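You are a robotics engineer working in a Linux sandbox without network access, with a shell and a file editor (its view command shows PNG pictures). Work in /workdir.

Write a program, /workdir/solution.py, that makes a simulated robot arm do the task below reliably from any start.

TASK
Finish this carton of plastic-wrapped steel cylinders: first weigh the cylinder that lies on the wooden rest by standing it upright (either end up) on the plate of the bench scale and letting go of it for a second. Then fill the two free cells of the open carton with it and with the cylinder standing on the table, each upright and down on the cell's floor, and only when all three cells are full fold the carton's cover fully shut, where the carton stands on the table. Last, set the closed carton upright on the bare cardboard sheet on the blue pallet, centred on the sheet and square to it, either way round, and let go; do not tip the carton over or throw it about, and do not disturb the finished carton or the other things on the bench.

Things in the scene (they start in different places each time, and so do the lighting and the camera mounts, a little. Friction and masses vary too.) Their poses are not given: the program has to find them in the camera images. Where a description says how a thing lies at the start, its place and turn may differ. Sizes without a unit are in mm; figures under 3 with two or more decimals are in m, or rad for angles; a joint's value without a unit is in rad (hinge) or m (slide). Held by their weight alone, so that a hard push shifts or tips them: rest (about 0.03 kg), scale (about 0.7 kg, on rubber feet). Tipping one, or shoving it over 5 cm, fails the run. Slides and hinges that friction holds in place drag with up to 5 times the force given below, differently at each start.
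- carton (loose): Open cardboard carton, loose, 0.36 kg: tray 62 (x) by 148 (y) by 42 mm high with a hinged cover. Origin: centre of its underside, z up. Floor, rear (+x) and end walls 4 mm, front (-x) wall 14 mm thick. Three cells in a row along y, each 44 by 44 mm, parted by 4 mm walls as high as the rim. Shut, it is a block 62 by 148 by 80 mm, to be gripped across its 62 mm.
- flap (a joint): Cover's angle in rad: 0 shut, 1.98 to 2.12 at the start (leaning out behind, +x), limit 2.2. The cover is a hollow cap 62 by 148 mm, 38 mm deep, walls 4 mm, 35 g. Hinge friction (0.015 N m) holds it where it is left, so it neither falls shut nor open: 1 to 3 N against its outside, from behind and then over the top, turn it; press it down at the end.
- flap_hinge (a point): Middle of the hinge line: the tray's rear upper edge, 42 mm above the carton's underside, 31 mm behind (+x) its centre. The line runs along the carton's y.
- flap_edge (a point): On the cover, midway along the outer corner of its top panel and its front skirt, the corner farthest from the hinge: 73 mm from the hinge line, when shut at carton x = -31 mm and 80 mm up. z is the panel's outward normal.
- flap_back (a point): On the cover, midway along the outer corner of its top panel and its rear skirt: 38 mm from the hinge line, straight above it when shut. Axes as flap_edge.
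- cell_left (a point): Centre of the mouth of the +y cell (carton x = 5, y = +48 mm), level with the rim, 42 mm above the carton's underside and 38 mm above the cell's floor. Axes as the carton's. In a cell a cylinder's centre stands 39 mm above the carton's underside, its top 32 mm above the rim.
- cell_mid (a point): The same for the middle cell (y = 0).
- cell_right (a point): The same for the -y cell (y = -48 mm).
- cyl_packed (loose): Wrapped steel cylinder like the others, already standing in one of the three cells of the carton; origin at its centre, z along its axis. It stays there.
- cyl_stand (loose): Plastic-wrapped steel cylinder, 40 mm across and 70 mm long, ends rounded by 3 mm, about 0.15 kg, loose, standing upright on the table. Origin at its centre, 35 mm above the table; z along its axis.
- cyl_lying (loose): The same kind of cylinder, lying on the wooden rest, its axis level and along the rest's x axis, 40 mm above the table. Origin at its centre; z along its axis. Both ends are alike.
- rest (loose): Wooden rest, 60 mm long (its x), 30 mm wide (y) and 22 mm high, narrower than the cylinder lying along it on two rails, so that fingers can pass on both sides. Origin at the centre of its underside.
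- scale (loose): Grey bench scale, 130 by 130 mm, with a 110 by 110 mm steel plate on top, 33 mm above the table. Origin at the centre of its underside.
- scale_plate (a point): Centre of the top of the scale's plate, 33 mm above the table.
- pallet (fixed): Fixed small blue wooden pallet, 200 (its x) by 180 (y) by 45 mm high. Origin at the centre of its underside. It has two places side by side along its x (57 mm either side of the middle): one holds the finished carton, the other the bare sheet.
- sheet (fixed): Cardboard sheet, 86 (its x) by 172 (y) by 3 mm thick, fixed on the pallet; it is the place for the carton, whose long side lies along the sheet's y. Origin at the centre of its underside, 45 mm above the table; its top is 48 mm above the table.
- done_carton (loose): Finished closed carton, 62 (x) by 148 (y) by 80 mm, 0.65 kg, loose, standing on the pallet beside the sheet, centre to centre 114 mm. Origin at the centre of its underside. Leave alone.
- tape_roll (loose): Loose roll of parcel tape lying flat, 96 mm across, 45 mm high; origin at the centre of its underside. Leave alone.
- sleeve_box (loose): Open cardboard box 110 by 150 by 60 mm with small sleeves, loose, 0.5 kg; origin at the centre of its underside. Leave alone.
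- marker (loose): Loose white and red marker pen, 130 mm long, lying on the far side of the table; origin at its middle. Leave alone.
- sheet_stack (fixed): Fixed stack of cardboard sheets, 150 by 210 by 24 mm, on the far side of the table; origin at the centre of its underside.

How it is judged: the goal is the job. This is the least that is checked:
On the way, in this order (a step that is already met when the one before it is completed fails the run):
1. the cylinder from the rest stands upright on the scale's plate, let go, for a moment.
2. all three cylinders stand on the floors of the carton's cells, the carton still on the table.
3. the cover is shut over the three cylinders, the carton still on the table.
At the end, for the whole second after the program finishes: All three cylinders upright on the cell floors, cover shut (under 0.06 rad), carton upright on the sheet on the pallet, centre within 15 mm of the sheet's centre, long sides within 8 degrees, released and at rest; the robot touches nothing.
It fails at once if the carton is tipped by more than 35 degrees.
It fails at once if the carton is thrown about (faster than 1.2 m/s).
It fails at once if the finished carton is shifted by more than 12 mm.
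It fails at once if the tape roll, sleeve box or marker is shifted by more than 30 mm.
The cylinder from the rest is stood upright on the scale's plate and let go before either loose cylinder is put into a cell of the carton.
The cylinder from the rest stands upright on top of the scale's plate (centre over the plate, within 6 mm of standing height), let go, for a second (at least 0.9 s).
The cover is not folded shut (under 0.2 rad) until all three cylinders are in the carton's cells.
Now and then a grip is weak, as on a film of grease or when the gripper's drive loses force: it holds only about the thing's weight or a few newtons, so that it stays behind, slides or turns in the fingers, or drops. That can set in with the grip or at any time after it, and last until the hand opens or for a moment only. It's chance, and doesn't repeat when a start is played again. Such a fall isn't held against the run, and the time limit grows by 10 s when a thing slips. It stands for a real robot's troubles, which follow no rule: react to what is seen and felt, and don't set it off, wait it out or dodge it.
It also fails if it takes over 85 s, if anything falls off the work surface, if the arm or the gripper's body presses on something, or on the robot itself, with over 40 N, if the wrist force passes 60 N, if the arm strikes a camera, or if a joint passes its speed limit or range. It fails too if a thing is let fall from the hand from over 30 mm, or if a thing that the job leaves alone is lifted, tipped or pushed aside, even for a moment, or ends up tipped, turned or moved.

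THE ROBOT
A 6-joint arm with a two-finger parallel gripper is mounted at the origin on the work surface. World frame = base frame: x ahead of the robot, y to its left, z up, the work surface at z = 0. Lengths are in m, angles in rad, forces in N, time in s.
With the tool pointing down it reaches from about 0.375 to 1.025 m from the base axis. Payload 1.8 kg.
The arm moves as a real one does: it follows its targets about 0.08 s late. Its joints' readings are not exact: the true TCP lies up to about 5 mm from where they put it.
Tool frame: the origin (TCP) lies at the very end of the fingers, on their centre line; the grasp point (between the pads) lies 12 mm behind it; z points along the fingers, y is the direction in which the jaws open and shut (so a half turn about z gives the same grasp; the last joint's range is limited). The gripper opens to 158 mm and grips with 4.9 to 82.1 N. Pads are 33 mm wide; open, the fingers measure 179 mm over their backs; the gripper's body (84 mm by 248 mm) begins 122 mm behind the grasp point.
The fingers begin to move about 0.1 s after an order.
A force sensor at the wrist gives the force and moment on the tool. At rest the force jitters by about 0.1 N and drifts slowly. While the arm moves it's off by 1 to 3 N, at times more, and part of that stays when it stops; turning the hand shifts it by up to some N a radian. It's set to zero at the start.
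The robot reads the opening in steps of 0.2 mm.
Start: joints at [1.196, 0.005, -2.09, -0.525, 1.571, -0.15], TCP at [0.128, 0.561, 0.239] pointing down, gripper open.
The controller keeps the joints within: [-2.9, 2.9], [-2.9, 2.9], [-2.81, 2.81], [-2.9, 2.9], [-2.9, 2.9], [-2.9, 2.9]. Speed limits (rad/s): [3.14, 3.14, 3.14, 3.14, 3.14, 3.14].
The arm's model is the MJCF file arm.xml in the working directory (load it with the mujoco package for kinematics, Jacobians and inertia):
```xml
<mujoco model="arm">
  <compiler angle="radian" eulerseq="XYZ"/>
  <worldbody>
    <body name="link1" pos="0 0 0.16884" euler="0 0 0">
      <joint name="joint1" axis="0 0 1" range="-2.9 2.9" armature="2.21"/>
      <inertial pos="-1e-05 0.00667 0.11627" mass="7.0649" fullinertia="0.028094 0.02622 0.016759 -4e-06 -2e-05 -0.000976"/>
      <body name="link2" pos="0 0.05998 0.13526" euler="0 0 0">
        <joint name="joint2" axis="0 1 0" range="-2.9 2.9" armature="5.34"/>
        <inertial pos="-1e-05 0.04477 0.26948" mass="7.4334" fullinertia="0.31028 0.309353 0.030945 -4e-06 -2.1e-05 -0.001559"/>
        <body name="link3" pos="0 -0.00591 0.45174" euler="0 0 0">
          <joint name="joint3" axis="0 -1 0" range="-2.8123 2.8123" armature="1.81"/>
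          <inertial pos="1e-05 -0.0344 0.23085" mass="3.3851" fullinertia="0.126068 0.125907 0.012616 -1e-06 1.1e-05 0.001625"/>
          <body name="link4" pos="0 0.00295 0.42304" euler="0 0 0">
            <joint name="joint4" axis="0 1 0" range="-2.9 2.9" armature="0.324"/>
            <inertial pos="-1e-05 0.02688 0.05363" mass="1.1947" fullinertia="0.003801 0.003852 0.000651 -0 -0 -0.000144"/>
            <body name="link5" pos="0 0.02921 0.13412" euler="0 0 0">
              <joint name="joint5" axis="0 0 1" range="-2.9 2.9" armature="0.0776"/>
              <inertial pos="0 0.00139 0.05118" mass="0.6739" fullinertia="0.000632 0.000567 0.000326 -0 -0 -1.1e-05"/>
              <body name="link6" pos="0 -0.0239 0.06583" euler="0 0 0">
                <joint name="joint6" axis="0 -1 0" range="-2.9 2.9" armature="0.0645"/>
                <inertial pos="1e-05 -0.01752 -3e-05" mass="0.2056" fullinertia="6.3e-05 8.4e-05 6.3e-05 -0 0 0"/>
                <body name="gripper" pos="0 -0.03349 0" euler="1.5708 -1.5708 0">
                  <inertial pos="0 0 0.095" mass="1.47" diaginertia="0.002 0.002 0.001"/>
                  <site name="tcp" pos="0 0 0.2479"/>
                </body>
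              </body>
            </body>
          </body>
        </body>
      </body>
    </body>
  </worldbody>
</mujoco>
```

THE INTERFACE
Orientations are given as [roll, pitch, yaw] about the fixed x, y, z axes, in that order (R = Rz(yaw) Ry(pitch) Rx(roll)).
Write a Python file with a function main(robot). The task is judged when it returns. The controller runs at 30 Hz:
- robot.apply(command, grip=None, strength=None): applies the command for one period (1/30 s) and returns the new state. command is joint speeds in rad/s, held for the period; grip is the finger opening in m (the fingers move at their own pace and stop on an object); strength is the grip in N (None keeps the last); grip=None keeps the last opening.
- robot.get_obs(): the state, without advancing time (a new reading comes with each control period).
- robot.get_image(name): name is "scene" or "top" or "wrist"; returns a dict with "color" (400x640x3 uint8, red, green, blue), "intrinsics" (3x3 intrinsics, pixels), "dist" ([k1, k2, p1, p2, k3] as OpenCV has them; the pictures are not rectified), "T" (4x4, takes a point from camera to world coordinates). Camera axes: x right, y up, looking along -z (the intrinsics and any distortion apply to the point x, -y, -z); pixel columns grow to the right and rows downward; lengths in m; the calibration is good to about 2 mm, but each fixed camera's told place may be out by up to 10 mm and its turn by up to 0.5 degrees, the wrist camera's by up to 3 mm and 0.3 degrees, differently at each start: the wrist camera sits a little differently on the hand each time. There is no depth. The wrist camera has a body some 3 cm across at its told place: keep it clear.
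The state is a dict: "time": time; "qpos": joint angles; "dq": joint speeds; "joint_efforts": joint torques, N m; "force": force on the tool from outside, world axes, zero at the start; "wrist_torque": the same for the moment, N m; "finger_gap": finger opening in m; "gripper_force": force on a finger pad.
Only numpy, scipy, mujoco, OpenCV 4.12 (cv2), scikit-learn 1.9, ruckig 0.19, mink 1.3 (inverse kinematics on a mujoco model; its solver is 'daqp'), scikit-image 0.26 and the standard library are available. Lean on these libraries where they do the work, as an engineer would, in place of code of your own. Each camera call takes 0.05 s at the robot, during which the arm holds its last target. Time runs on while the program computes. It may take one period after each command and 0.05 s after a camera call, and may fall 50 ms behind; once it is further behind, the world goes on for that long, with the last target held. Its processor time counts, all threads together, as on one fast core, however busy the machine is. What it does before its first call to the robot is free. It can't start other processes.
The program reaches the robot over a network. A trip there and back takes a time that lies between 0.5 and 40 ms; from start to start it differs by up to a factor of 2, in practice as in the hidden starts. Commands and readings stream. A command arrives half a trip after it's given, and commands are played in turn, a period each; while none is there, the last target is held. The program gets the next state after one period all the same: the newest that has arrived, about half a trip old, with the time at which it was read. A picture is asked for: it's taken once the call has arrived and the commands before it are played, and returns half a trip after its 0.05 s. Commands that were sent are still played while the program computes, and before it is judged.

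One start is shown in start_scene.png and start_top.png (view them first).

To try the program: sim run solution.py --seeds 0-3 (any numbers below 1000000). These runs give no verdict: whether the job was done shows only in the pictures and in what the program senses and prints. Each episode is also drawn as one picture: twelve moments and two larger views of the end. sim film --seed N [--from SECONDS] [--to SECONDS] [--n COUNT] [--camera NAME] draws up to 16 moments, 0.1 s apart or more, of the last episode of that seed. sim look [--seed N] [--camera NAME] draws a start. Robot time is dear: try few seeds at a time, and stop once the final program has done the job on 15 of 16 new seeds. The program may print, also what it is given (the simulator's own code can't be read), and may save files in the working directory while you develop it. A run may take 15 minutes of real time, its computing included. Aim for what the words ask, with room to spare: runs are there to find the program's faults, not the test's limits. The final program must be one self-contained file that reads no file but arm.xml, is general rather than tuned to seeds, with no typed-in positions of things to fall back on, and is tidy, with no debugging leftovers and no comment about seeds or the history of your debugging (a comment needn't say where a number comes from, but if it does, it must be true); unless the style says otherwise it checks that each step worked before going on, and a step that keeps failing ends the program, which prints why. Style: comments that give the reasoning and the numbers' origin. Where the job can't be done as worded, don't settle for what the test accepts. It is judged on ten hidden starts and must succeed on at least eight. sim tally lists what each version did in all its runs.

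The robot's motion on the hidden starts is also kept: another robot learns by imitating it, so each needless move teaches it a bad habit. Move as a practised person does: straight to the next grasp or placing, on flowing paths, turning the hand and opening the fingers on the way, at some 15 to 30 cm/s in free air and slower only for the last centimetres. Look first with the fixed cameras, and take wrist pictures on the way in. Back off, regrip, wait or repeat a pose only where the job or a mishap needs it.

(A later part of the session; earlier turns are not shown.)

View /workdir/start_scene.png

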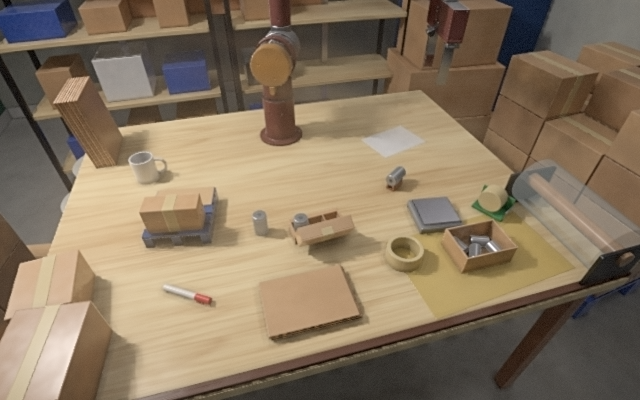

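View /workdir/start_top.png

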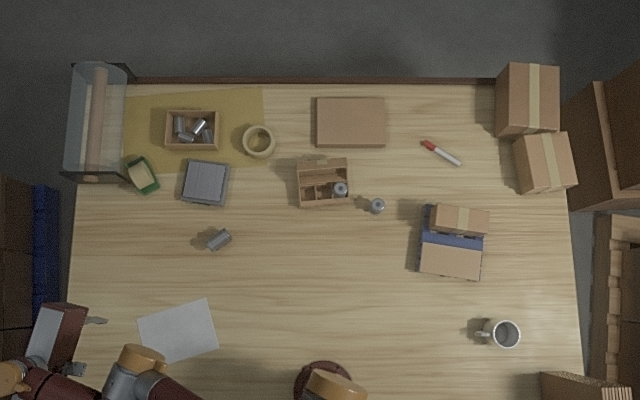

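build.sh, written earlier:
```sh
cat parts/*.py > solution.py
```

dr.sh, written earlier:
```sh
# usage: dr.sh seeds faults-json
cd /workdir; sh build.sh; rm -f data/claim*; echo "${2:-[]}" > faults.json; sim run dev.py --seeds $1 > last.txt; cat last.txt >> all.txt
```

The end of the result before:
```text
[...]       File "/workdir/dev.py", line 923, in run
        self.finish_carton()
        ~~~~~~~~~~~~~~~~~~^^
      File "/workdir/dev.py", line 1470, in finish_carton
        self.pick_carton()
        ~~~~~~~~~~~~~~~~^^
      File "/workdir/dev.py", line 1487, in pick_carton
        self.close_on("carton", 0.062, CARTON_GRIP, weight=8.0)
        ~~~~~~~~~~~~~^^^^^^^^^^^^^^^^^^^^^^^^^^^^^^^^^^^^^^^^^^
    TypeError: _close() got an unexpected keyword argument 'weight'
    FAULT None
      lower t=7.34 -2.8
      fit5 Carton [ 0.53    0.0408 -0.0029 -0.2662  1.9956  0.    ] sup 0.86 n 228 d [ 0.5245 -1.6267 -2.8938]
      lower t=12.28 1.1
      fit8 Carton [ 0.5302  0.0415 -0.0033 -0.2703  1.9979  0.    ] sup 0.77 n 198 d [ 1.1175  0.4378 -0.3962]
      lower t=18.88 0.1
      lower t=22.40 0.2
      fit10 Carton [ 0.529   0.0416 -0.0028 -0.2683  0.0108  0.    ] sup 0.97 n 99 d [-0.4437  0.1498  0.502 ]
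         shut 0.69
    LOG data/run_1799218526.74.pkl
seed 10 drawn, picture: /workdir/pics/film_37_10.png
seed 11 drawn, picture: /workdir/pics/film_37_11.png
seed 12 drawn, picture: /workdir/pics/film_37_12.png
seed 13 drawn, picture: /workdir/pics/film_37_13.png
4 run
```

```bash
cd /workdir && cat dev_tail.py dr.sh build.sh && cat parts/a_head.py parts/b_models.py
```

```bash
cd /workdir && cat parts/c_view.py parts/d_survey.py
```

```bash
cd /workdir && cat parts/e_arm.py
```

```bash
cd /workdir && head -c 29000 parts/f_job.py
```

```bash
cd /workdir && tail -c +29001 parts/f_job.py
```

```text


import pickle, time as _time
np.set_printoptions(precision=4, suppress=True, linewidth=200)
_main = main
LOG = dict(states=[], shots=[], fits=[])
class _Rec:
    def __init__(s, r): s.r = r
    def get_obs(s): return s.r.get_obs()
    def apply(s, c, grip=None, strength=None):
        o = s.r.apply(c, grip=grip, strength=strength); LOG['states'].append((np.array(c), grip, o)); return o
    def get_image(s, n):
        im = s.r.get_image(n); LOG['shots'].append((n, len(LOG['states']), im)); return im
_vi = View.__init__
def _init(s, shot, *a, **k):
    _vi(s, shot, *a, **k); s.idx = [i for i, x in enumerate(LOG['shots']) if x[2] is shot][0]
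View.__init__ = _init
_rf = View.refine
def _refine(s, model, pose, sigma, others=(), *a, **k):
    f = _rf(s, model, pose, sigma, others, *a, **k)
    name = type(model).__name__
    for n in ('SCALE', 'PALLET'):
        if model is globals()[n]: name = n
    LOG['fits'].append(dict(idx=s.idx, name=name, base=getattr(model, 'base', None), pose=f.pose.copy(), start=np.array(pose), support=f.support, T=s.T,
        screens=[tuple(b) for b in s.screens], others=[tuple(b) for b in others], size=s.size))
    if s.idx>1 and not QUIET: print(f'  fit{s.idx} {name[:6]}',f.pose,f'sup {f.support:.2f} n {f.count} d',(f.pose-np.array(pose))[:3]*1000)
    return f
QUIET=False
View.refine = _refine
def main(robot):
    try: _main(_Rec(robot))
    finally:
        n = f'data/run_{_time.time():.2f}.pkl'; print('LOG', n)
        pickle.dump(LOG, open(n, 'wb'))

_lw = Arm.lower
def _lower(s, *a, **k):
    h = _lw(s, *a, **k); print(f'  lower t={s.time:.2f}', h and round(h*1000,1)); return h
Arm.lower = _lower

_fs = Job.fit_shut_carton
def _fsc(s, *a, **k):
    f = _fs(s, *a, **k); print(f'     shut {f.support:.2f}'); return f
Job.fit_shut_carton = _fsc

_tk = Arm.tick
def _tick(s, *a, **k):
    _tk(s, *a, **k); LOG.setdefault('track', []).append((s.time, *s.pose, *s.measured()))
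Arm.tick = _tick
import os, json
FAULT = None
for _i, _f in enumerate(json.load(open('faults.json'))):
    try:
        os.close(os.open(f'data/claim{_i}', os.O_CREAT | os.O_EXCL)); FAULT = _f; break
    except FileExistsError: pass
print('FAULT', FAULT)
_G = dict(n=0, t=None)
_co = Job.close_on
def _close(s, *a):
    _co(s, *a); _G['n'] += 1
    if FAULT and _G['n'] == FAULT[0]: _G['t'] = s.arm.time + FAULT[1]
Job.close_on = _close
_ap = _Rec.apply
def _apply(s, c, grip=None, strength=None):
    if _G['t'] is not None and LOG['states'][-1][2]['time'] >= _G['t']:
        dt = LOG['states'][-1][2]['time'] - _G['t']
        if grip: _G['t'] = None
        elif FAULT[2] == 'drop' and dt < 0.35: grip = 0.068 if FAULT[0] == 4 else 0.046
        elif FAULT[2] == 'weak': strength = FAULT[3]
        elif FAULT[2] == 'blip' and dt < FAULT[3]: grip = 0.0625 if FAULT[0] == 4 else 0.0405
    return _ap(s, c, grip, strength)
_Rec.apply = _apply
# usage: dr.sh seeds faults-json
cd /workdir; sh build.sh; rm -f data/claim*; echo "${2:-[]}" > faults.json; sim run dev.py --seeds $1 > last.txt; cat last.txt >> all.txt
cat parts/*.py > solution.py; cat solution.py dev_tail.py > dev.py
"""Weigh a cylinder, fill the carton, fold its cover shut and set it on the pallet.

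The top camera finds everything to within 2 cm.  On the way in to each grasp or
placing, a wrist picture is fitted with the thing's known shape; that is good to
about a millimetre once the camera's mount has been measured on the finger pads.
Things are set down by feel.  Every grip is watched, and after a slip the program
looks where the thing has got to and carries on from there.

Units are m, rad, N and s.  Sizes of things are the task's unless a comment says otherwise.
"""
import copy
from collections import deque, namedtuple

import cv2
import mink
import mujoco
import numpy as np
from scipy import ndimage

cv2.setNumThreads(1)  # all threads' time counts, so more of them gain nothing

DT = 1 / 30
UP = np.array([0.0, 0.0, 1.0])

CYL_R, CYL_HALF, CYL_ROUND = 0.020, 0.035, 0.003
CYL_DOT_R = 0.007  # the dark dot on each end, measured in wrist pictures
CYL_WRAP = 0.0007  # in wrist pictures the clear wrap makes the outline look about this much smaller
REST_AXIS_Z = 0.040
PLATE_Z = 0.033
RIM_Z, FLOOR_Z, SHUT_Z = 0.042, 0.004, 0.080
HINGE = np.array([0.031, 0.0, RIM_Z])
CELLS = [np.array([0.005, y, 0.0]) for y in (0.048, 0.0, -0.048)]
COVER_OPEN = 2.05  # middle of the range at the start
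TAPE_HALF = 0.015  # half the width of the tape across the cover, measured in wrist pictures
SHEET_Z = 0.048
PALLET_PITCH = 0.057  # from the pallet's middle to each of its two places

GRASP_BACK = 0.012  # from the fingertips back to the grasp point
PAD_HALF = 0.0165
FINGER_THICK = 0.0105  # (179 mm over the backs - 158 mm opening) / 2


class Failure(Exception):
    """The job cannot go on; the message says why."""


class Mishap(Exception):
    """A step went wrong in a way that another try may mend."""


# ---------------------------------------------------------------- geometry

def rot_z(a):
    c, s = np.cos(a), np.sin(a)
    return np.array([[c, -s, 0], [s, c, 0], [0, 0, 1.0]])


def rot_y(a):
    c, s = np.cos(a), np.sin(a)
    return np.array([[c, 0, s], [0, 1.0, 0], [-s, 0, c]])


def rot_x(a):
    c, s = np.cos(a), np.sin(a)
    return np.array([[1.0, 0, 0], [0, c, -s], [0, s, c]])


def frame(R=np.eye(3), p=(0, 0, 0)):
    T = np.eye(4)
    T[:3, :3], T[:3, 3] = R, p
    return T


def level_frame(pose):
    """Frame of a thing that stands level, from its pose (x, y, z, yaw, ...)."""
    return frame(rot_z(pose[3]), pose[:3])


def cylinder_frame(pose):
    """Frame of a cylinder, from its centre, its axis' bearing and its axis' angle from upright."""
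    return frame(rot_z(pose[3]) @ rot_y(pose[4]), pose[:3])


def carton_frame(pose):
    """Frame of the carton, from (x, y, z, yaw, cover angle, tilt about its own x)."""
    return frame(rot_z(pose[3]) @ rot_x(pose[5]), pose[:3])


def cover_frame(angle):
    """Takes points of the shut cover to where they are at this angle (carton axes)."""
    R = rot_y(angle)
    return frame(R, HINGE - R @ HINGE)


def move_points(T, points):
    return np.asarray(points) @ T[:3, :3].T + T[:3, 3]


def shifted(pose, offset):
    return np.concatenate([pose[:3] + offset, pose[3:]])


def unit(v):
    return v / np.maximum(np.linalg.norm(v, axis=-1, keepdims=True), 1e-12)


def nearest_turn(angle, ref, period):
    """The angle that equals `angle` modulo `period` and lies closest to `ref`."""
    return angle + period * np.round((ref - angle) / period)


Box = namedtuple("Box", "T half")


def box(lo, hi, T=np.eye(4)):
    lo, hi = np.array(lo, float), np.array(hi, float)
    return Box(T @ frame(p=(lo + hi) / 2), np.abs(hi - lo) / 2)


def box_distance(b, points):
    """Signed distance of points from a box."""
    q = np.abs((points - b.T[:3, 3]) @ b.T[:3, :3]) - b.half
    return np.linalg.norm(np.maximum(q, 0), axis=-1) + np.minimum(q.max(axis=-1), 0)


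def hidden(points, eye, boxes):
    """Which points do the boxes hide?  They are shrunk a hair so as not to hide their own edges."""
    out = np.zeros(len(points), bool)
    for b in boxes:
        start = (eye - b.T[:3, 3]) @ b.T[:3, :3]
        ray = (points - eye) @ b.T[:3, :3] + 1e-12
        t0, t1 = (-(b.half - 3e-4) - start) / ray, (b.half - 3e-4 - start) / ray
        enter, leave = np.minimum(t0, t1).max(axis=1), np.maximum(t0, t1).min(axis=1)
        out |= (enter < leave) & (enter < 1) & (leave > 0)
    return out


# ---------------------------------------------------------------- shapes of things
# A model gives, for a pose and an eye, points on the thing's edges with the edges'
# directions, and the boxes with which it hides its own edges.  The first `outline` points
# lie on an outline that looks wider or narrower with the light.

def sample_edges(segments, step):
    points, tangents = [], []
    for a, b in segments:
        a, b = np.array(a, float), np.array(b, float)
        n = max(int(np.linalg.norm(b - a) / step), 2)
        points.append(a + np.outer((np.arange(n) + 0.5) / n, b - a))
        tangents.append(np.tile(unit(b - a), (n, 1)))
    return np.vstack(points), np.vstack(tangents)


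def rectangle(x0, x1, y0, y1, z):
    c = [(x0, y0, z), (x1, y0, z), (x1, y1, z), (x0, y1, z)]
    return [(c[i], c[(i + 1) % 4]) for i in range(4)]


def block(hx, hy, z0, z1):
    posts = [((x, y, z0), (x, y, z1)) for x in (-hx, hx) for y in (-hy, hy)]
    return rectangle(-hx, hx, -hy, hy, z0) + rectangle(-hx, hx, -hy, hy, z1) + posts


class RigidModel:
    """A level thing made of boxes; pose (x, y, z, yaw)."""
    outline = 0

    def __init__(self, segments, corners, step=0.008):
        self.points, self.tangents = sample_edges(segments, step)
        self.corners = corners

    def edges(self, pose, eye):
        T = level_frame(pose)
        return move_points(T, self.points), self.tangents @ T[:3, :3].T

    def boxes(self, pose):
        return [box(lo, hi, level_frame(pose)) for lo, hi in self.corners]


class CartonModel:
    """Tray and hinged cover; pose as for carton_frame."""
    outline = 0

    def __init__(self):
        tray = block(0.031, 0.074, 0, RIM_Z)
        for x, y, _ in CELLS:
            tray += rectangle(x - 0.022, x + 0.022, y - 0.022, y + 0.022, RIM_Z)
        cover = block(0.031, 0.074, RIM_Z, SHUT_Z) + rectangle(-0.027, 0.027, -0.070, 0.070, RIM_Z)
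        cover += [((-0.031, y, SHUT_Z), (0.031, y, SHUT_Z)) for y in (-TAPE_HALF, TAPE_HALF)]
        self.tray, self.cover = sample_edges(tray, 0.006), sample_edges(cover, 0.006)
        self.on_seam = np.abs(np.append(self.tray[0][:, 2], self.cover[0][:, 2]) - RIM_Z) < 1e-6

    def edges(self, pose, eye):
        T = carton_frame(pose)
        C = T @ cover_frame(pose[4])
        tangents = np.vstack([self.tray[1] @ T[:3, :3].T, self.cover[1] @ C[:3, :3].T])
        if pose[4] < 0.2:
            tangents[self.on_seam] = 0  # shut, the seam hardly shows
        return np.vstack([move_points(T, self.tray[0]), move_points(C, self.cover[0])]), tangents

    def boxes(self, pose):
        T = carton_frame(pose)
        return [box((-0.031, -0.074, 0), (0.031, 0.074, RIM_Z), T),
                box((-0.031, -0.074, RIM_Z), (0.031, 0.074, SHUT_Z), T @ cover_frame(pose[4]))]


class CylinderModel:
    """Outline of a cylinder with rounded ends, and the dot on the end that faces the eye."""
    AROUND = np.linspace(0, 2 * np.pi, 40, endpoint=False)
    RADIAL = np.c_[np.cos(AROUND), np.sin(AROUND), 0 * AROUND]
    ALONG = np.linspace(-0.9, 0.9, 12)[:, None] * (CYL_HALF - CYL_ROUND) * UP
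    outline = 2 * len(AROUND) + 2 * len(ALONG)

    def edges(self, pose, eye):
        T = cylinder_frame(pose)
        eye = (eye - T[:3, 3]) @ T[:3, :3]
        points, normals = [], []
        for end in (1, -1):
            # The outline runs where the rounding's normal is square to the line of sight.
            core = (CYL_R - CYL_ROUND) * self.RADIAL + end * (CYL_HALF - CYL_ROUND) * UP
            sight = core - eye
            lift = -np.sign(sight[:, 2]) * (sight * self.RADIAL).sum(axis=1)
            normal = unit(np.abs(sight[:, 2:]) * self.RADIAL + lift[:, None] * UP)
            points.append(core + (CYL_ROUND - CYL_WRAP) * normal)
            normals.append(normal * (lift * end > 0)[:, None])
        off_axis = np.hypot(eye[0], eye[1])
        for side in (1, -1):
            a = np.arctan2(eye[1], eye[0]) + side * np.arccos(CYL_R / max(off_axis, CYL_R))
            normal = np.array([np.cos(a), np.sin(a), 0])
            points.append((CYL_R - CYL_WRAP) * normal + self.ALONG)
            normals.append(np.tile(normal * (off_axis > 1.5 * CYL_R), (len(self.ALONG), 1)))
        points, normals = np.vstack(points), np.vstack(normals)
        tangents = unit(np.cross(normals, points - eye))  # zero where there is no outline
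        ring = self.RADIAL[::2]
        facing = abs(eye[2]) - CYL_HALF > 0.25 * off_axis
        points = np.vstack([points, CYL_DOT_R * ring + np.sign(eye[2]) * CYL_HALF * UP])
        tangents = np.vstack([tangents, np.cross(UP, ring) * facing])
        return move_points(T, points), tangents @ T[:3, :3].T

    def boxes(self, pose):
        return []


def cylinder_box(pose, base=np.eye(4)):
    return Box(base @ cylinder_frame(pose), np.array([CYL_R, CYL_R, CYL_HALF]))


def shut_carton_box(T):
    return box((-0.031, -0.074, 0), (0.031, 0.074, SHUT_Z), T)


CARTON = CartonModel()
CYLINDER = CylinderModel()
SCALE = RigidModel(rectangle(-0.055, 0.055, -0.055, 0.055, PLATE_Z) + rectangle(-0.065, 0.065, -0.065, 0.065, 0.025),
                   [((-0.065, -0.065, 0), (0.065, 0.065, 0.025)), ((-0.055, -0.055, 0), (0.055, 0.055, PLATE_Z))])
# The pallet's frame is taken with the bare sheet on its +x side.
PALLET = RigidModel(
    rectangle(PALLET_PITCH - 0.043, PALLET_PITCH + 0.043, -0.086, 0.086, SHEET_Z)
    + [((-0.1, y, 0.045), (0.014, y, 0.045)) for y in (-0.09, 0.09)]
    + [((-0.1, -0.09, 0.045), (-0.1, 0.09, 0.045))]
    + [(np.add(a, (-PALLET_PITCH, 0, 0)), np.add(b, (-PALLET_PITCH, 0, 0)))
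       for a, b in block(0.031, 0.074, SHEET_Z, SHEET_Z + SHUT_Z)],
    [((-0.1, -0.09, 0), (0.1, 0.09, 0.045)),
     ((-PALLET_PITCH - 0.031, -0.074, 0.045), (-PALLET_PITCH + 0.031, 0.074, SHEET_Z + SHUT_Z))])


def pads_model(gap):
    """The pads' outlines as the wrist camera sees them, in the tool frame.

    The numbers are a fit to twenty wrist pictures of the open hand.
    """
    half, tip, heel = 0.0147, -0.0031, -0.047
    segments = []
    for side in (1, -1):
        face, base = side * (gap / 2 + 0.0005), side * (gap / 2 + 0.0019)
        segments += [((-half, face, tip), (half, face, tip)), ((-half, face, tip), (-half, face, heel)),
                     ((half, base, tip), (half, base, heel)), ((-half, base, heel), (half, base, heel))]
    return RigidModel(segments, [], step=0.003)


def finger_boxes(tool, gap):
    """The fingers; wrist pictures show them some 35 by 13 mm in section behind the pads."""
    boxes = []
    for side in (1, -1):
        inner = side * gap / 2
        boxes += [box((-PAD_HALF, inner, -0.05), (PAD_HALF, inner + side * FINGER_THICK, 0), tool),
                  box((-0.019, inner, -0.134), (0.019, inner + side * 0.015, -0.05), tool)]
    return boxes


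def box_points(b, step):
    """A grid of points through a box, its corners among them."""
    axes = [np.linspace(-h, h, int(2 * h / step) + 2) for h in b.half]
    return move_points(b.T, np.stack(np.meshgrid(*axes), axis=-1).reshape(-1, 3))
```

```text
# ---------------------------------------------------------------- pictures

Fit = namedtuple("Fit", "pose support count")  # support: share of the edge points found in place


class View:
    """One picture with its calibration, and the fitting of models to it."""

    def __init__(self, shot, T=None, screens=(), last_row=None):
        self.K, self.dist = shot["intrinsics"], shot["dist"]
        self.T = shot["T"] if T is None else T
        self.eye = self.T[:3, 3]
        self.screens = list(screens)  # boxes that are in the way, such as the fingers
        self.size = np.array([shot["color"].shape[1], last_row or shot["color"].shape[0]])
        # Ratios of colours hardly change with the light or in shadow.  The channels are
        # log brightness, log(red / blue) and log(red / green); the ratios are weighted up
        # because their steps are small but clean.
        logs = cv2.log(cv2.GaussianBlur(shot["color"].astype(np.float32), (5, 5), 0.7) + 8)
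        self.channels = cv2.transform(logs, np.float32([[.3, .5, .2], [2, 0, -2], [3, -3, 0]]))

    def in_frame(self, T):
        """The same picture for fitting in another frame, such as the tool's."""
        other, back = copy.copy(self), np.linalg.inv(T)
        other.T = back @ self.T
        other.eye = other.T[:3, 3]
        other.screens = [Box(back @ b.T, b.half) for b in self.screens]
        return other

    def clear_pixels(self, others=()):
        """Mask of the picture without what the screens and the gripper's body cover."""
        mask = np.zeros(self.channels.shape[:2], np.uint8)
        mask[:self.size[1]] = 1
        for b in self.screens + list(others):
            cv2.fillConvexPoly(mask, cv2.convexHull(np.int32(self.project(box_points(b, 1.0)))), 0)
        return mask

    def project(self, points):
        c = (points - self.eye) @ self.T[:3, :3]
        xy = c[..., :2] * (1, -1) / np.maximum(-c[..., 2:], 1e-3)
        r2 = np.minimum((xy ** 2).sum(axis=-1, keepdims=True), 4.0)
        k1, k2, _, _, k3 = self.dist  # these lenses have radial distortion only
        return xy * (1 + r2 * (k1 + r2 * (k2 + r2 * k3))) * np.diag(self.K)[:2] + self.K[:2, 2]

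    def on_plane(self, pixels, z):
        """Where the rays through the pixels meet the level plane at height z."""
        xy = cv2.undistortPoints(np.float64(pixels).reshape(-1, 1, 2), self.K, self.dist)[:, 0]
        rays = np.c_[xy[:, 0], -xy[:, 1], -np.ones(len(xy))] @ self.T[:3, :3].T
        return self.eye + rays * ((z - self.eye[2]) / rays[:, 2:])

    def sample(self, pixels):
        return cv2.remap(self.channels, np.float32(pixels), None, cv2.INTER_LINEAR,
                         borderMode=cv2.BORDER_REPLICATE)

    def looks_grey(self, cylinder):
        """Is the picture the colour of steel where this cylinder would be?  Table and cardboard are over 0.5."""
        points = move_points(cylinder_frame(cylinder), np.linspace(-0.025, 0.03, 12)[:, None] * UP)
        return np.median(self.sample(self.project(points)[None])[..., 1]) < 0.45

    def visible_edges(self, model, pose, others):
        """Indices, pixels and pixel normals of the model's edge points that can be seen."""
        points, tangents = model.edges(pose, self.eye)
        pixels = self.project(points)
        along = self.project(points + 1e-3 * tangents) - pixels
        # An edge seen nearly end on would crowd its points into a few pixels.
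        broadside = np.linalg.norm(np.cross(tangents, unit(points - self.eye)), axis=1) > 0.35
        seen = broadside & ((pixels > 3) & (pixels < self.size - 4)).all(axis=1)
        seen &= ~hidden(points, self.eye, model.boxes(pose) + self.screens + list(others))
        return np.flatnonzero(seen), pixels[seen], unit(along[seen])[:, ::-1] * (1, -1)

    def search(self, model, poses, reach, others=()):
        """Slide each pose's edges over the picture by up to `reach`; return the best level shift."""
        best_score, best = -1.0, np.array(poses[0], float)
        centre = self.project(best[:3])
        radius = int(reach * self.K[0, 0] / np.linalg.norm(best[:3] - self.eye)) + 1
        drawn = [self.visible_edges(model, pose, others)[1:] for pose in poses]
        every = np.vstack([pixels for pixels, _ in drawn])
        if len(every) < 10 * len(poses):
            return best, 0.0
        # Edge strength across each of 8 directions, in a patch that holds all the shifts.
        corner = every.min(axis=0).astype(int) - radius - 2
        extent = every.max(axis=0).astype(int) + radius + 4 - corner
        patch = cv2.warpAffine(self.channels, np.float32([[1, 0, -corner[0]], [0, 1, -corner[1]]]),
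                               tuple(extent), flags=cv2.INTER_NEAREST, borderMode=cv2.BORDER_REPLICATE)
        gx, gy = (cv2.Sobel(patch, -1, i, 1 - i, scale=1 / 8) for i in (1, 0))
        xx, xy, yy = (cv2.transform(g, np.ones((1, 3))) for g in (gx * gx, gx * gy, gy * gy))
        strength = []
        for a in np.arange(8) * np.pi / 8:
            c, s = float(np.cos(a)), float(np.sin(a))
            across = c * c * xx + 2 * c * s * xy + s * s * yy
            strength.append(across / (xx + yy + 0.04 ** 2))  # 0.04 per pixel is a faint edge
        span = 2 * radius + 1
        for pose, (pixels, normals) in zip(poses, drawn):
            bins = np.round(np.arctan2(normals[:, 1], normals[:, 0]) * 8 / np.pi).astype(int) % 8
            total = np.zeros((span, span), np.float32)
            for k, (u, v) in zip(bins, np.round(pixels).astype(int) - corner - radius):
                total += strength[k][v:v + span, u:u + span]
            _, score, _, at = cv2.minMaxLoc(total / max(len(pixels), 10))
            if score > best_score:
                best_score, best = score, np.array(pose, float)
                mean = pixels.mean(axis=0)
                ends = self.on_plane([mean, mean + np.array(at) - radius], self.mean_height(model, pose))
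                best[:3] += ends[1] - ends[0]
        return best, best_score

    def search_shut_carton(self, poses, reach, others=()):
        """Like search, but by the cover's pattern of cardboard, tape, cardboard.

        Its plain edges are fainter than the pallet's and would be taken for them.
        """
        red, warm = self.channels[..., 2], self.channels[..., 1] > 0.3
        clear = self.clear_pixels(others) > 0
        # In wrist pictures the tape is a little less red than the table, and cardboard some 0.2 more.
        table = np.percentile(red[clear & warm][::13], 30)
        redness = np.where(clear, np.where(warm, np.clip(red - table, -0.1, 0.3), 0), 0.1).astype(np.float32)
        cell, rim = 0.002, 0.008

        def grid(margin):
            nx, ny = int((0.031 + rim + margin) / cell), int((0.074 + rim + margin) / cell)
            return np.meshgrid(np.arange(-nx, nx + 1) * cell, np.arange(-ny, ny + 1) * cell)
        x, y = grid(0)
        pattern = np.float32(np.where((abs(x) < 0.031) & (abs(y) < 0.074), np.where(abs(y) < TAPE_HALF, -0.5, 1), 0))
        x, y = grid(reach)
        best, best_score = np.array(poses[0], float), -1.0
        for pose in poses:
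            T = carton_frame(pose)
            pixels = self.project(move_points(T, np.dstack([x, y, np.full_like(x, SHUT_Z)])))
            flat = cv2.remap(redness, np.float32(pixels), None, cv2.INTER_LINEAR, borderValue=0.1)
            scores = cv2.matchTemplate(flat, pattern, cv2.TM_CCOEFF_NORMED)
            _, score, _, at = cv2.minMaxLoc(scores)
            if score > best_score:
                shift = (np.array(at) - (np.array(scores.shape[::-1]) - 1) / 2) * cell
                best, best_score = shifted(np.array(pose, float), T[:3, :2] @ shift), score
        return best, best_score

    def mean_height(self, model, pose):
        return model.edges(pose, self.eye)[0][:, 2].mean()

    def refine(self, model, pose, sigma, others=(), radii=(3, 2, 1.5, 1.5)):
        """Pull the model's edges onto the picture's (robust Gauss-Newton).

        sigma says how well each number of the pose is known already; radii are the
        distances in pixels within which an edge is looked for in each round.
        """
        prior, sigma = np.array(pose, float), np.array(sigma, float)
        pose, free = prior.copy(), np.flatnonzero(sigma)
        for radius in radii:
            index, pixels, normals = self.visible_edges(model, pose, others)
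            if len(index) < 10:
                return Fit(prior, 0.0, len(index))
            steps = np.arange(-radius - 1, radius + 1.01, 0.5)
            profile = self.sample(pixels[:, None] + steps[:, None] * normals[:, None])
            light = np.exp(profile[..., 0])  # in logs an edge would seem to lie on its dark side
            profile[..., 0] = light / light.mean(axis=1, keepdims=True)
            slope = np.linalg.norm(profile[:, 2:] - profile[:, :-2], axis=2)
            left, mid, right = slope[:, :-2], slope[:, 1:-1], slope[:, 2:]
            peaks = mid * ((mid >= left) & (mid > right))
            rows = np.arange(len(index))
            k = (peaks * np.exp(-0.5 * (steps[2:-2] / radius) ** 2)).argmax(axis=1)
            left, mid, right, height = (a[rows, k] for a in (left, mid, right, peaks))
            offset = steps[2:-2][k] + np.clip(0.25 * (right - left) / np.maximum(2 * mid - left - right, 1e-6), -.5, .5)
            trust = np.minimum(height / 0.08, 1.0)
            J = np.empty((len(index), len(free) + 1))
            J[:, -1] = index < model.outline  # its swelling, within half a pixel, is fitted too
            for column, i in enumerate(free):
                nudged = pose + 1e-5 * np.eye(len(pose))[i]
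                moved = self.project(model.edges(nudged, self.eye)[0][index]) - pixels
                J[:, column] = (moved * normals).sum(axis=1) / 1e-5
            # Errors along one edge are not independent, so each point counts as good to 1 px only.
            step, stiffness = np.zeros(len(free) + 1), 1 / np.append(sigma[free], 0.5) ** 2
            for _ in range(4):
                weight = trust / (1 + ((offset - J @ step) / (0.4 * radius)) ** 2)
                step = np.linalg.solve(J.T @ (weight[:, None] * J) + np.diag(stiffness),
                                       J.T @ (weight * offset) + stiffness * np.append((prior - pose)[free], 0))
            pose[free] += step[:-1]
        in_place = (np.abs(offset - J @ step) < 1.0) & (height > 0.03)
        return Fit(pose, in_place.mean(), len(index))


# ---------------------------------------------------------------- the bench from above

Blob = namedtuple("Blob", "centre length width bearing fill cells")
Sighting = namedtuple("Sighting", "centre pose score")


def distinct(items):
    """Drop the items that lie where an earlier one does."""
    kept = []
    for item in items:
        if all(np.linalg.norm(item.centre - other.centre) > 0.02 for other in kept):
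            kept.append(item)
    return kept


class BenchMap:
    """A picture laid flat over the arm's reach, and the things found in it."""
    CELL = 0.003  # about one pixel of the top camera
    Z = 0.04  # most of what is looked for lies near this height
    XS, YS = np.arange(0.1, 1.05, CELL), np.arange(-0.75, 0.75, CELL)

    def __init__(self, view):
        self.view = view
        x, y = np.meshgrid(self.XS, self.YS, indexing="ij")
        pixels = np.float32(view.project(np.dstack([x, y, np.full_like(x, self.Z)])))
        flat = view.sample(pixels)
        reach = (np.hypot(x, y) > 0.25) & (np.hypot(x, y) < 1.03)
        reach &= cv2.remap(view.clear_pixels(), pixels, None, cv2.INTER_NEAREST) > 0
        # Measured in top pictures, with the table's own red-to-blue ratio as 1: grey steel
        # is about 0, the blue pallet is below that and cardboard is above 1.
        table = np.median(flat[reach & (np.hypot(x, y) < 0.85)][::7], axis=0)
        self.warmth = flat[..., 1] / table[1]
        self.redness = (flat[..., 2] - table[2]) / 3
        self.reach = reach
        # Glare bleaches the table and steel mirrors it, so no single threshold always serves.
        self.cold = [b for level in (0.5, 0.3, 0.68) for b in self.blobs((self.warmth < level) & reach)]

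    def blobs(self, mask):
        """(centre, length, width, bearing, share of that rectangle filled, cells) of each blob."""
        count, labels, stats, _ = cv2.connectedComponentsWithStats(np.uint8(mask), connectivity=4)
        found = []
        for i in range(1, count):
            left, top, width, height, area = stats[i]
            if area * self.CELL ** 2 < 4e-4:
                continue
            cells = np.argwhere(labels[top:top + height, left:left + width] == i) + (top, left)
            centre, sides, angle = cv2.minAreaRect(np.float32(cells))
            sides = np.add(sides, 0.5)
            found.append(Blob(np.array([self.XS[0], self.YS[0]]) + np.array(centre) * self.CELL,
                              sides.max() * self.CELL, sides.min() * self.CELL,
                              np.radians(angle + 90 * sides.argmax()), area / sides.prod(), cells))
        return found

    def at_height(self, xy, z):
        """Undo the parallax for something that lies at another height than the map."""
        eye = self.view.eye
        return np.append(eye[:2] + (xy - eye[:2]) * (eye[2] - z) / (eye[2] - self.Z), z)

    def around(self, image, xy, radius):
        """The values of a map on a circle."""
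        a = np.linspace(0, 2 * np.pi, 24, endpoint=False)
        i = np.clip((xy[0] + radius * np.cos(a) - self.XS[0]) / self.CELL, 0, len(self.XS) - 1)
        j = np.clip((xy[1] + radius * np.sin(a) - self.YS[0]) / self.CELL, 0, len(self.YS) - 1)
        return image[np.round(i).astype(int), np.round(j).astype(int)]

    def scale(self):
        """A grey square.  If it merges with other grey things, its edges single it out."""
        large = distinct([b for b in self.cold if 0.11 < b.width and b.length < 0.5
                          and b.width * b.length * b.fill > 0.012])
        squares = [b for b in large if b.length < 0.15 and b.fill > 0.85]
        best = (None, 0.0)
        for b in squares or large:
            yaws = b.bearing + (np.array([-0.05, 0, 0.05]) if squares else np.arange(0, np.pi / 2, 0.08))
            found = self.view.search(SCALE, [(*b.centre, 0, yaw) for yaw in yaws], b.length / 2 - 0.04)
            best = max(best, found, key=lambda r: r[1])
        if best[0] is None:
            raise Failure("the scale is not in the top picture")
        return self.view.refine(SCALE, best[0], (0.005, 0.005, 0, 0.05), radii=(1.5, 1)).pose

    def pallet(self):
        """The blue strip between the two places gives the middle; edges tell which side is bare."""
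        best = (None, 0.0)
        for level in (0.1, -0.4, 0.4):
            blue = cv2.morphologyEx(np.uint8((self.warmth < level) & self.reach), cv2.MORPH_OPEN, np.ones((5, 5)))
            for b in self.blobs(blue):
                if 0.14 < b.length < 0.25 and b.width * b.fill < 0.08:
                    poses = [(*b.centre, 0, b.bearing + turn + d)
                             for turn in (np.pi / 2, -np.pi / 2) for d in np.linspace(-0.12, 0.12, 7)]
                    best = max(best, self.view.search(PALLET, poses, 0.05), key=lambda r: r[1])
            if best[1] > 0.55:
                break
        if best[0] is None:
            raise Failure("the pallet is not in the top picture")
        return self.view.refine(PALLET, best[0], (0.01, 0.01, 0, 0.05), radii=(2, 1.5, 1.5)).pose

    def carton(self):
        """The open carton, and which cell is packed: a round grey blob with cardboard about it."""
        best = (None, 0.0, None)
        for b in distinct([b for b in self.cold if 0.032 < b.width and b.length < 0.056]):
            if np.mean(self.around(self.redness, b.centre, 0.033) > 0.03) < 0.3:
                continue
            at = self.at_height(b.centre, 0.068)[:2]
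            screen = [cylinder_box((*at, FLOOR_Z + CYL_HALF, 0, 0))]
            options = []
            for i, cell in enumerate(CELLS):
                for yaw in np.arange(-np.pi, np.pi, 0.1):
                    pose = (*(at - (rot_z(yaw) @ cell)[:2]), 0, yaw, COVER_OPEN, 0)
                    options.append((self.cardboard_under(pose), i, pose))
            options = sorted(options, key=lambda o: -o[0])[:24]
            for i in {o[1] for o in options}:
                pose, score = self.view.search(CARTON, [o[2] for o in options if o[1] == i], 0.006, screen)
                best = max(best, (pose, score, i, screen), key=lambda r: r[1])
        if best[0] is None:
            raise Failure("the open carton is not in the top picture")
        pose, _, packed, screen = best
        pose, _ = self.view.search(CARTON, [pose + (0, 0, 0, t, 0, 0) for t in np.linspace(-0.24, 0.24, 13)], 0.015, screen)
        return self.view.refine(CARTON, pose, (0.005, 0.005, 0, 0.08, 0.04, 0), screen, (1.5, 1.5, 1)).pose, packed

    FOOTPRINT = np.array([(x, y, 0) for x in np.linspace(-0.02, 0.09, 8) for y in np.linspace(-0.066, 0.066, 10)])

    def cardboard_under(self, pose):
        """Share of the open carton's outline that has cardboard's colour."""
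        cells = (move_points(level_frame(pose), self.FOOTPRINT)[:, :2] - (self.XS[0], self.YS[0])) / self.CELL
        i, j = np.clip(np.round(cells).astype(int), 0, np.array(self.redness.shape) - 1).T
        return np.mean(np.clip(np.abs(self.redness[i, j]) / 0.05, 0, 1))

    def cylinders(self, lying_z):
        """Sightings of everything that may be a cylinder standing or lying free, best first."""
        found = []
        for b in self.cold:
            if not (0.028 < b.width < 0.065 and b.length < 0.115):
                continue
            # The small sleeves look alike, but have their box about them and not bare table.
            radius = b.length / 2 + 0.012
            bare = np.mean((np.abs(self.around(self.redness, b.centre, radius)) < 0.04)
                           & (np.abs(self.around(self.warmth, b.centre, radius) - 1) < 0.3))
            long_way = np.linalg.svd(b.cells - b.cells.mean(axis=0), full_matrices=False)[2][0]
            poses = [(*self.at_height(b.centre, CYL_HALF), 0, 0),
                     (*self.at_height(b.centre, lying_z), np.arctan2(long_way[1], long_way[0]), np.pi / 2)]
            overlap, pose = max((self.overlap(b, pose), pose) for pose in poses)
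            if overlap > 0.65:
                found.append(Sighting(np.array(pose[:2]), np.array(pose), overlap + 0.4 * bare))
        return distinct(sorted(found, key=lambda f: -f.score))

    def overlap(self, blob, pose):
        """Intersection over union of a blob and a cylinder's outline."""
        outline = self.view.on_plane(self.view.project(CYLINDER.edges(pose, self.view.eye)[0]), self.Z)
        hull = cv2.convexHull(np.float32((outline[:, :2] - (self.XS[0], self.YS[0])) / self.CELL))
        common = sum(cv2.pointPolygonTest(hull, (float(i), float(j)), False) >= 0 for i, j in blob.cells)
        return common / (cv2.contourArea(hull) + len(blob.cells) - common)

    def newly_grey(self, before, shift, vacated):
        """Centres of grey blobs where the map `before` had none, or only one at a `vacated` place."""
        was_grey = np.uint8(before.warmth < 0.6)
        for xy in vacated:
            i, j = (xy - shift - (self.XS[0], self.YS[0])) / self.CELL
            cv2.circle(was_grey, (int(j), int(i)), int(0.05 / self.CELL), 0, -1)
        was_grey = ndimage.shift(cv2.dilate(was_grey, np.ones((7, 7))), shift / self.CELL, order=0)
        fresh = np.uint8((self.warmth < 0.5) & self.reach & (was_grey == 0))
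        blobs = [b for b in self.blobs(cv2.morphologyEx(fresh, cv2.MORPH_OPEN, np.ones((4, 4)))) if b.length < 0.14]
        return [b.centre for b in sorted(blobs, key=lambda b: -len(b.cells))]

    def bare_spot(self, near):
        """The nearest place in easy reach with bare table for 7 cm all round."""
        bare = self.reach & (np.abs(self.warmth - 1) < 0.35) & (np.abs(self.redness) < 0.045)
        room = cv2.distanceTransform(cv2.medianBlur(np.uint8(bare), 5), cv2.DIST_L2, 5) * self.CELL
        spots = np.argwhere(room > 0.07) * self.CELL + (self.XS[0], self.YS[0])
        spots = spots[np.abs(np.linalg.norm(spots, axis=1) - 0.55) < 0.12]
        if not len(spots):
            raise Failure("there is no bare table to lay the cylinder on")
        return spots[np.linalg.norm(spots - near, axis=1).argmin()]
```

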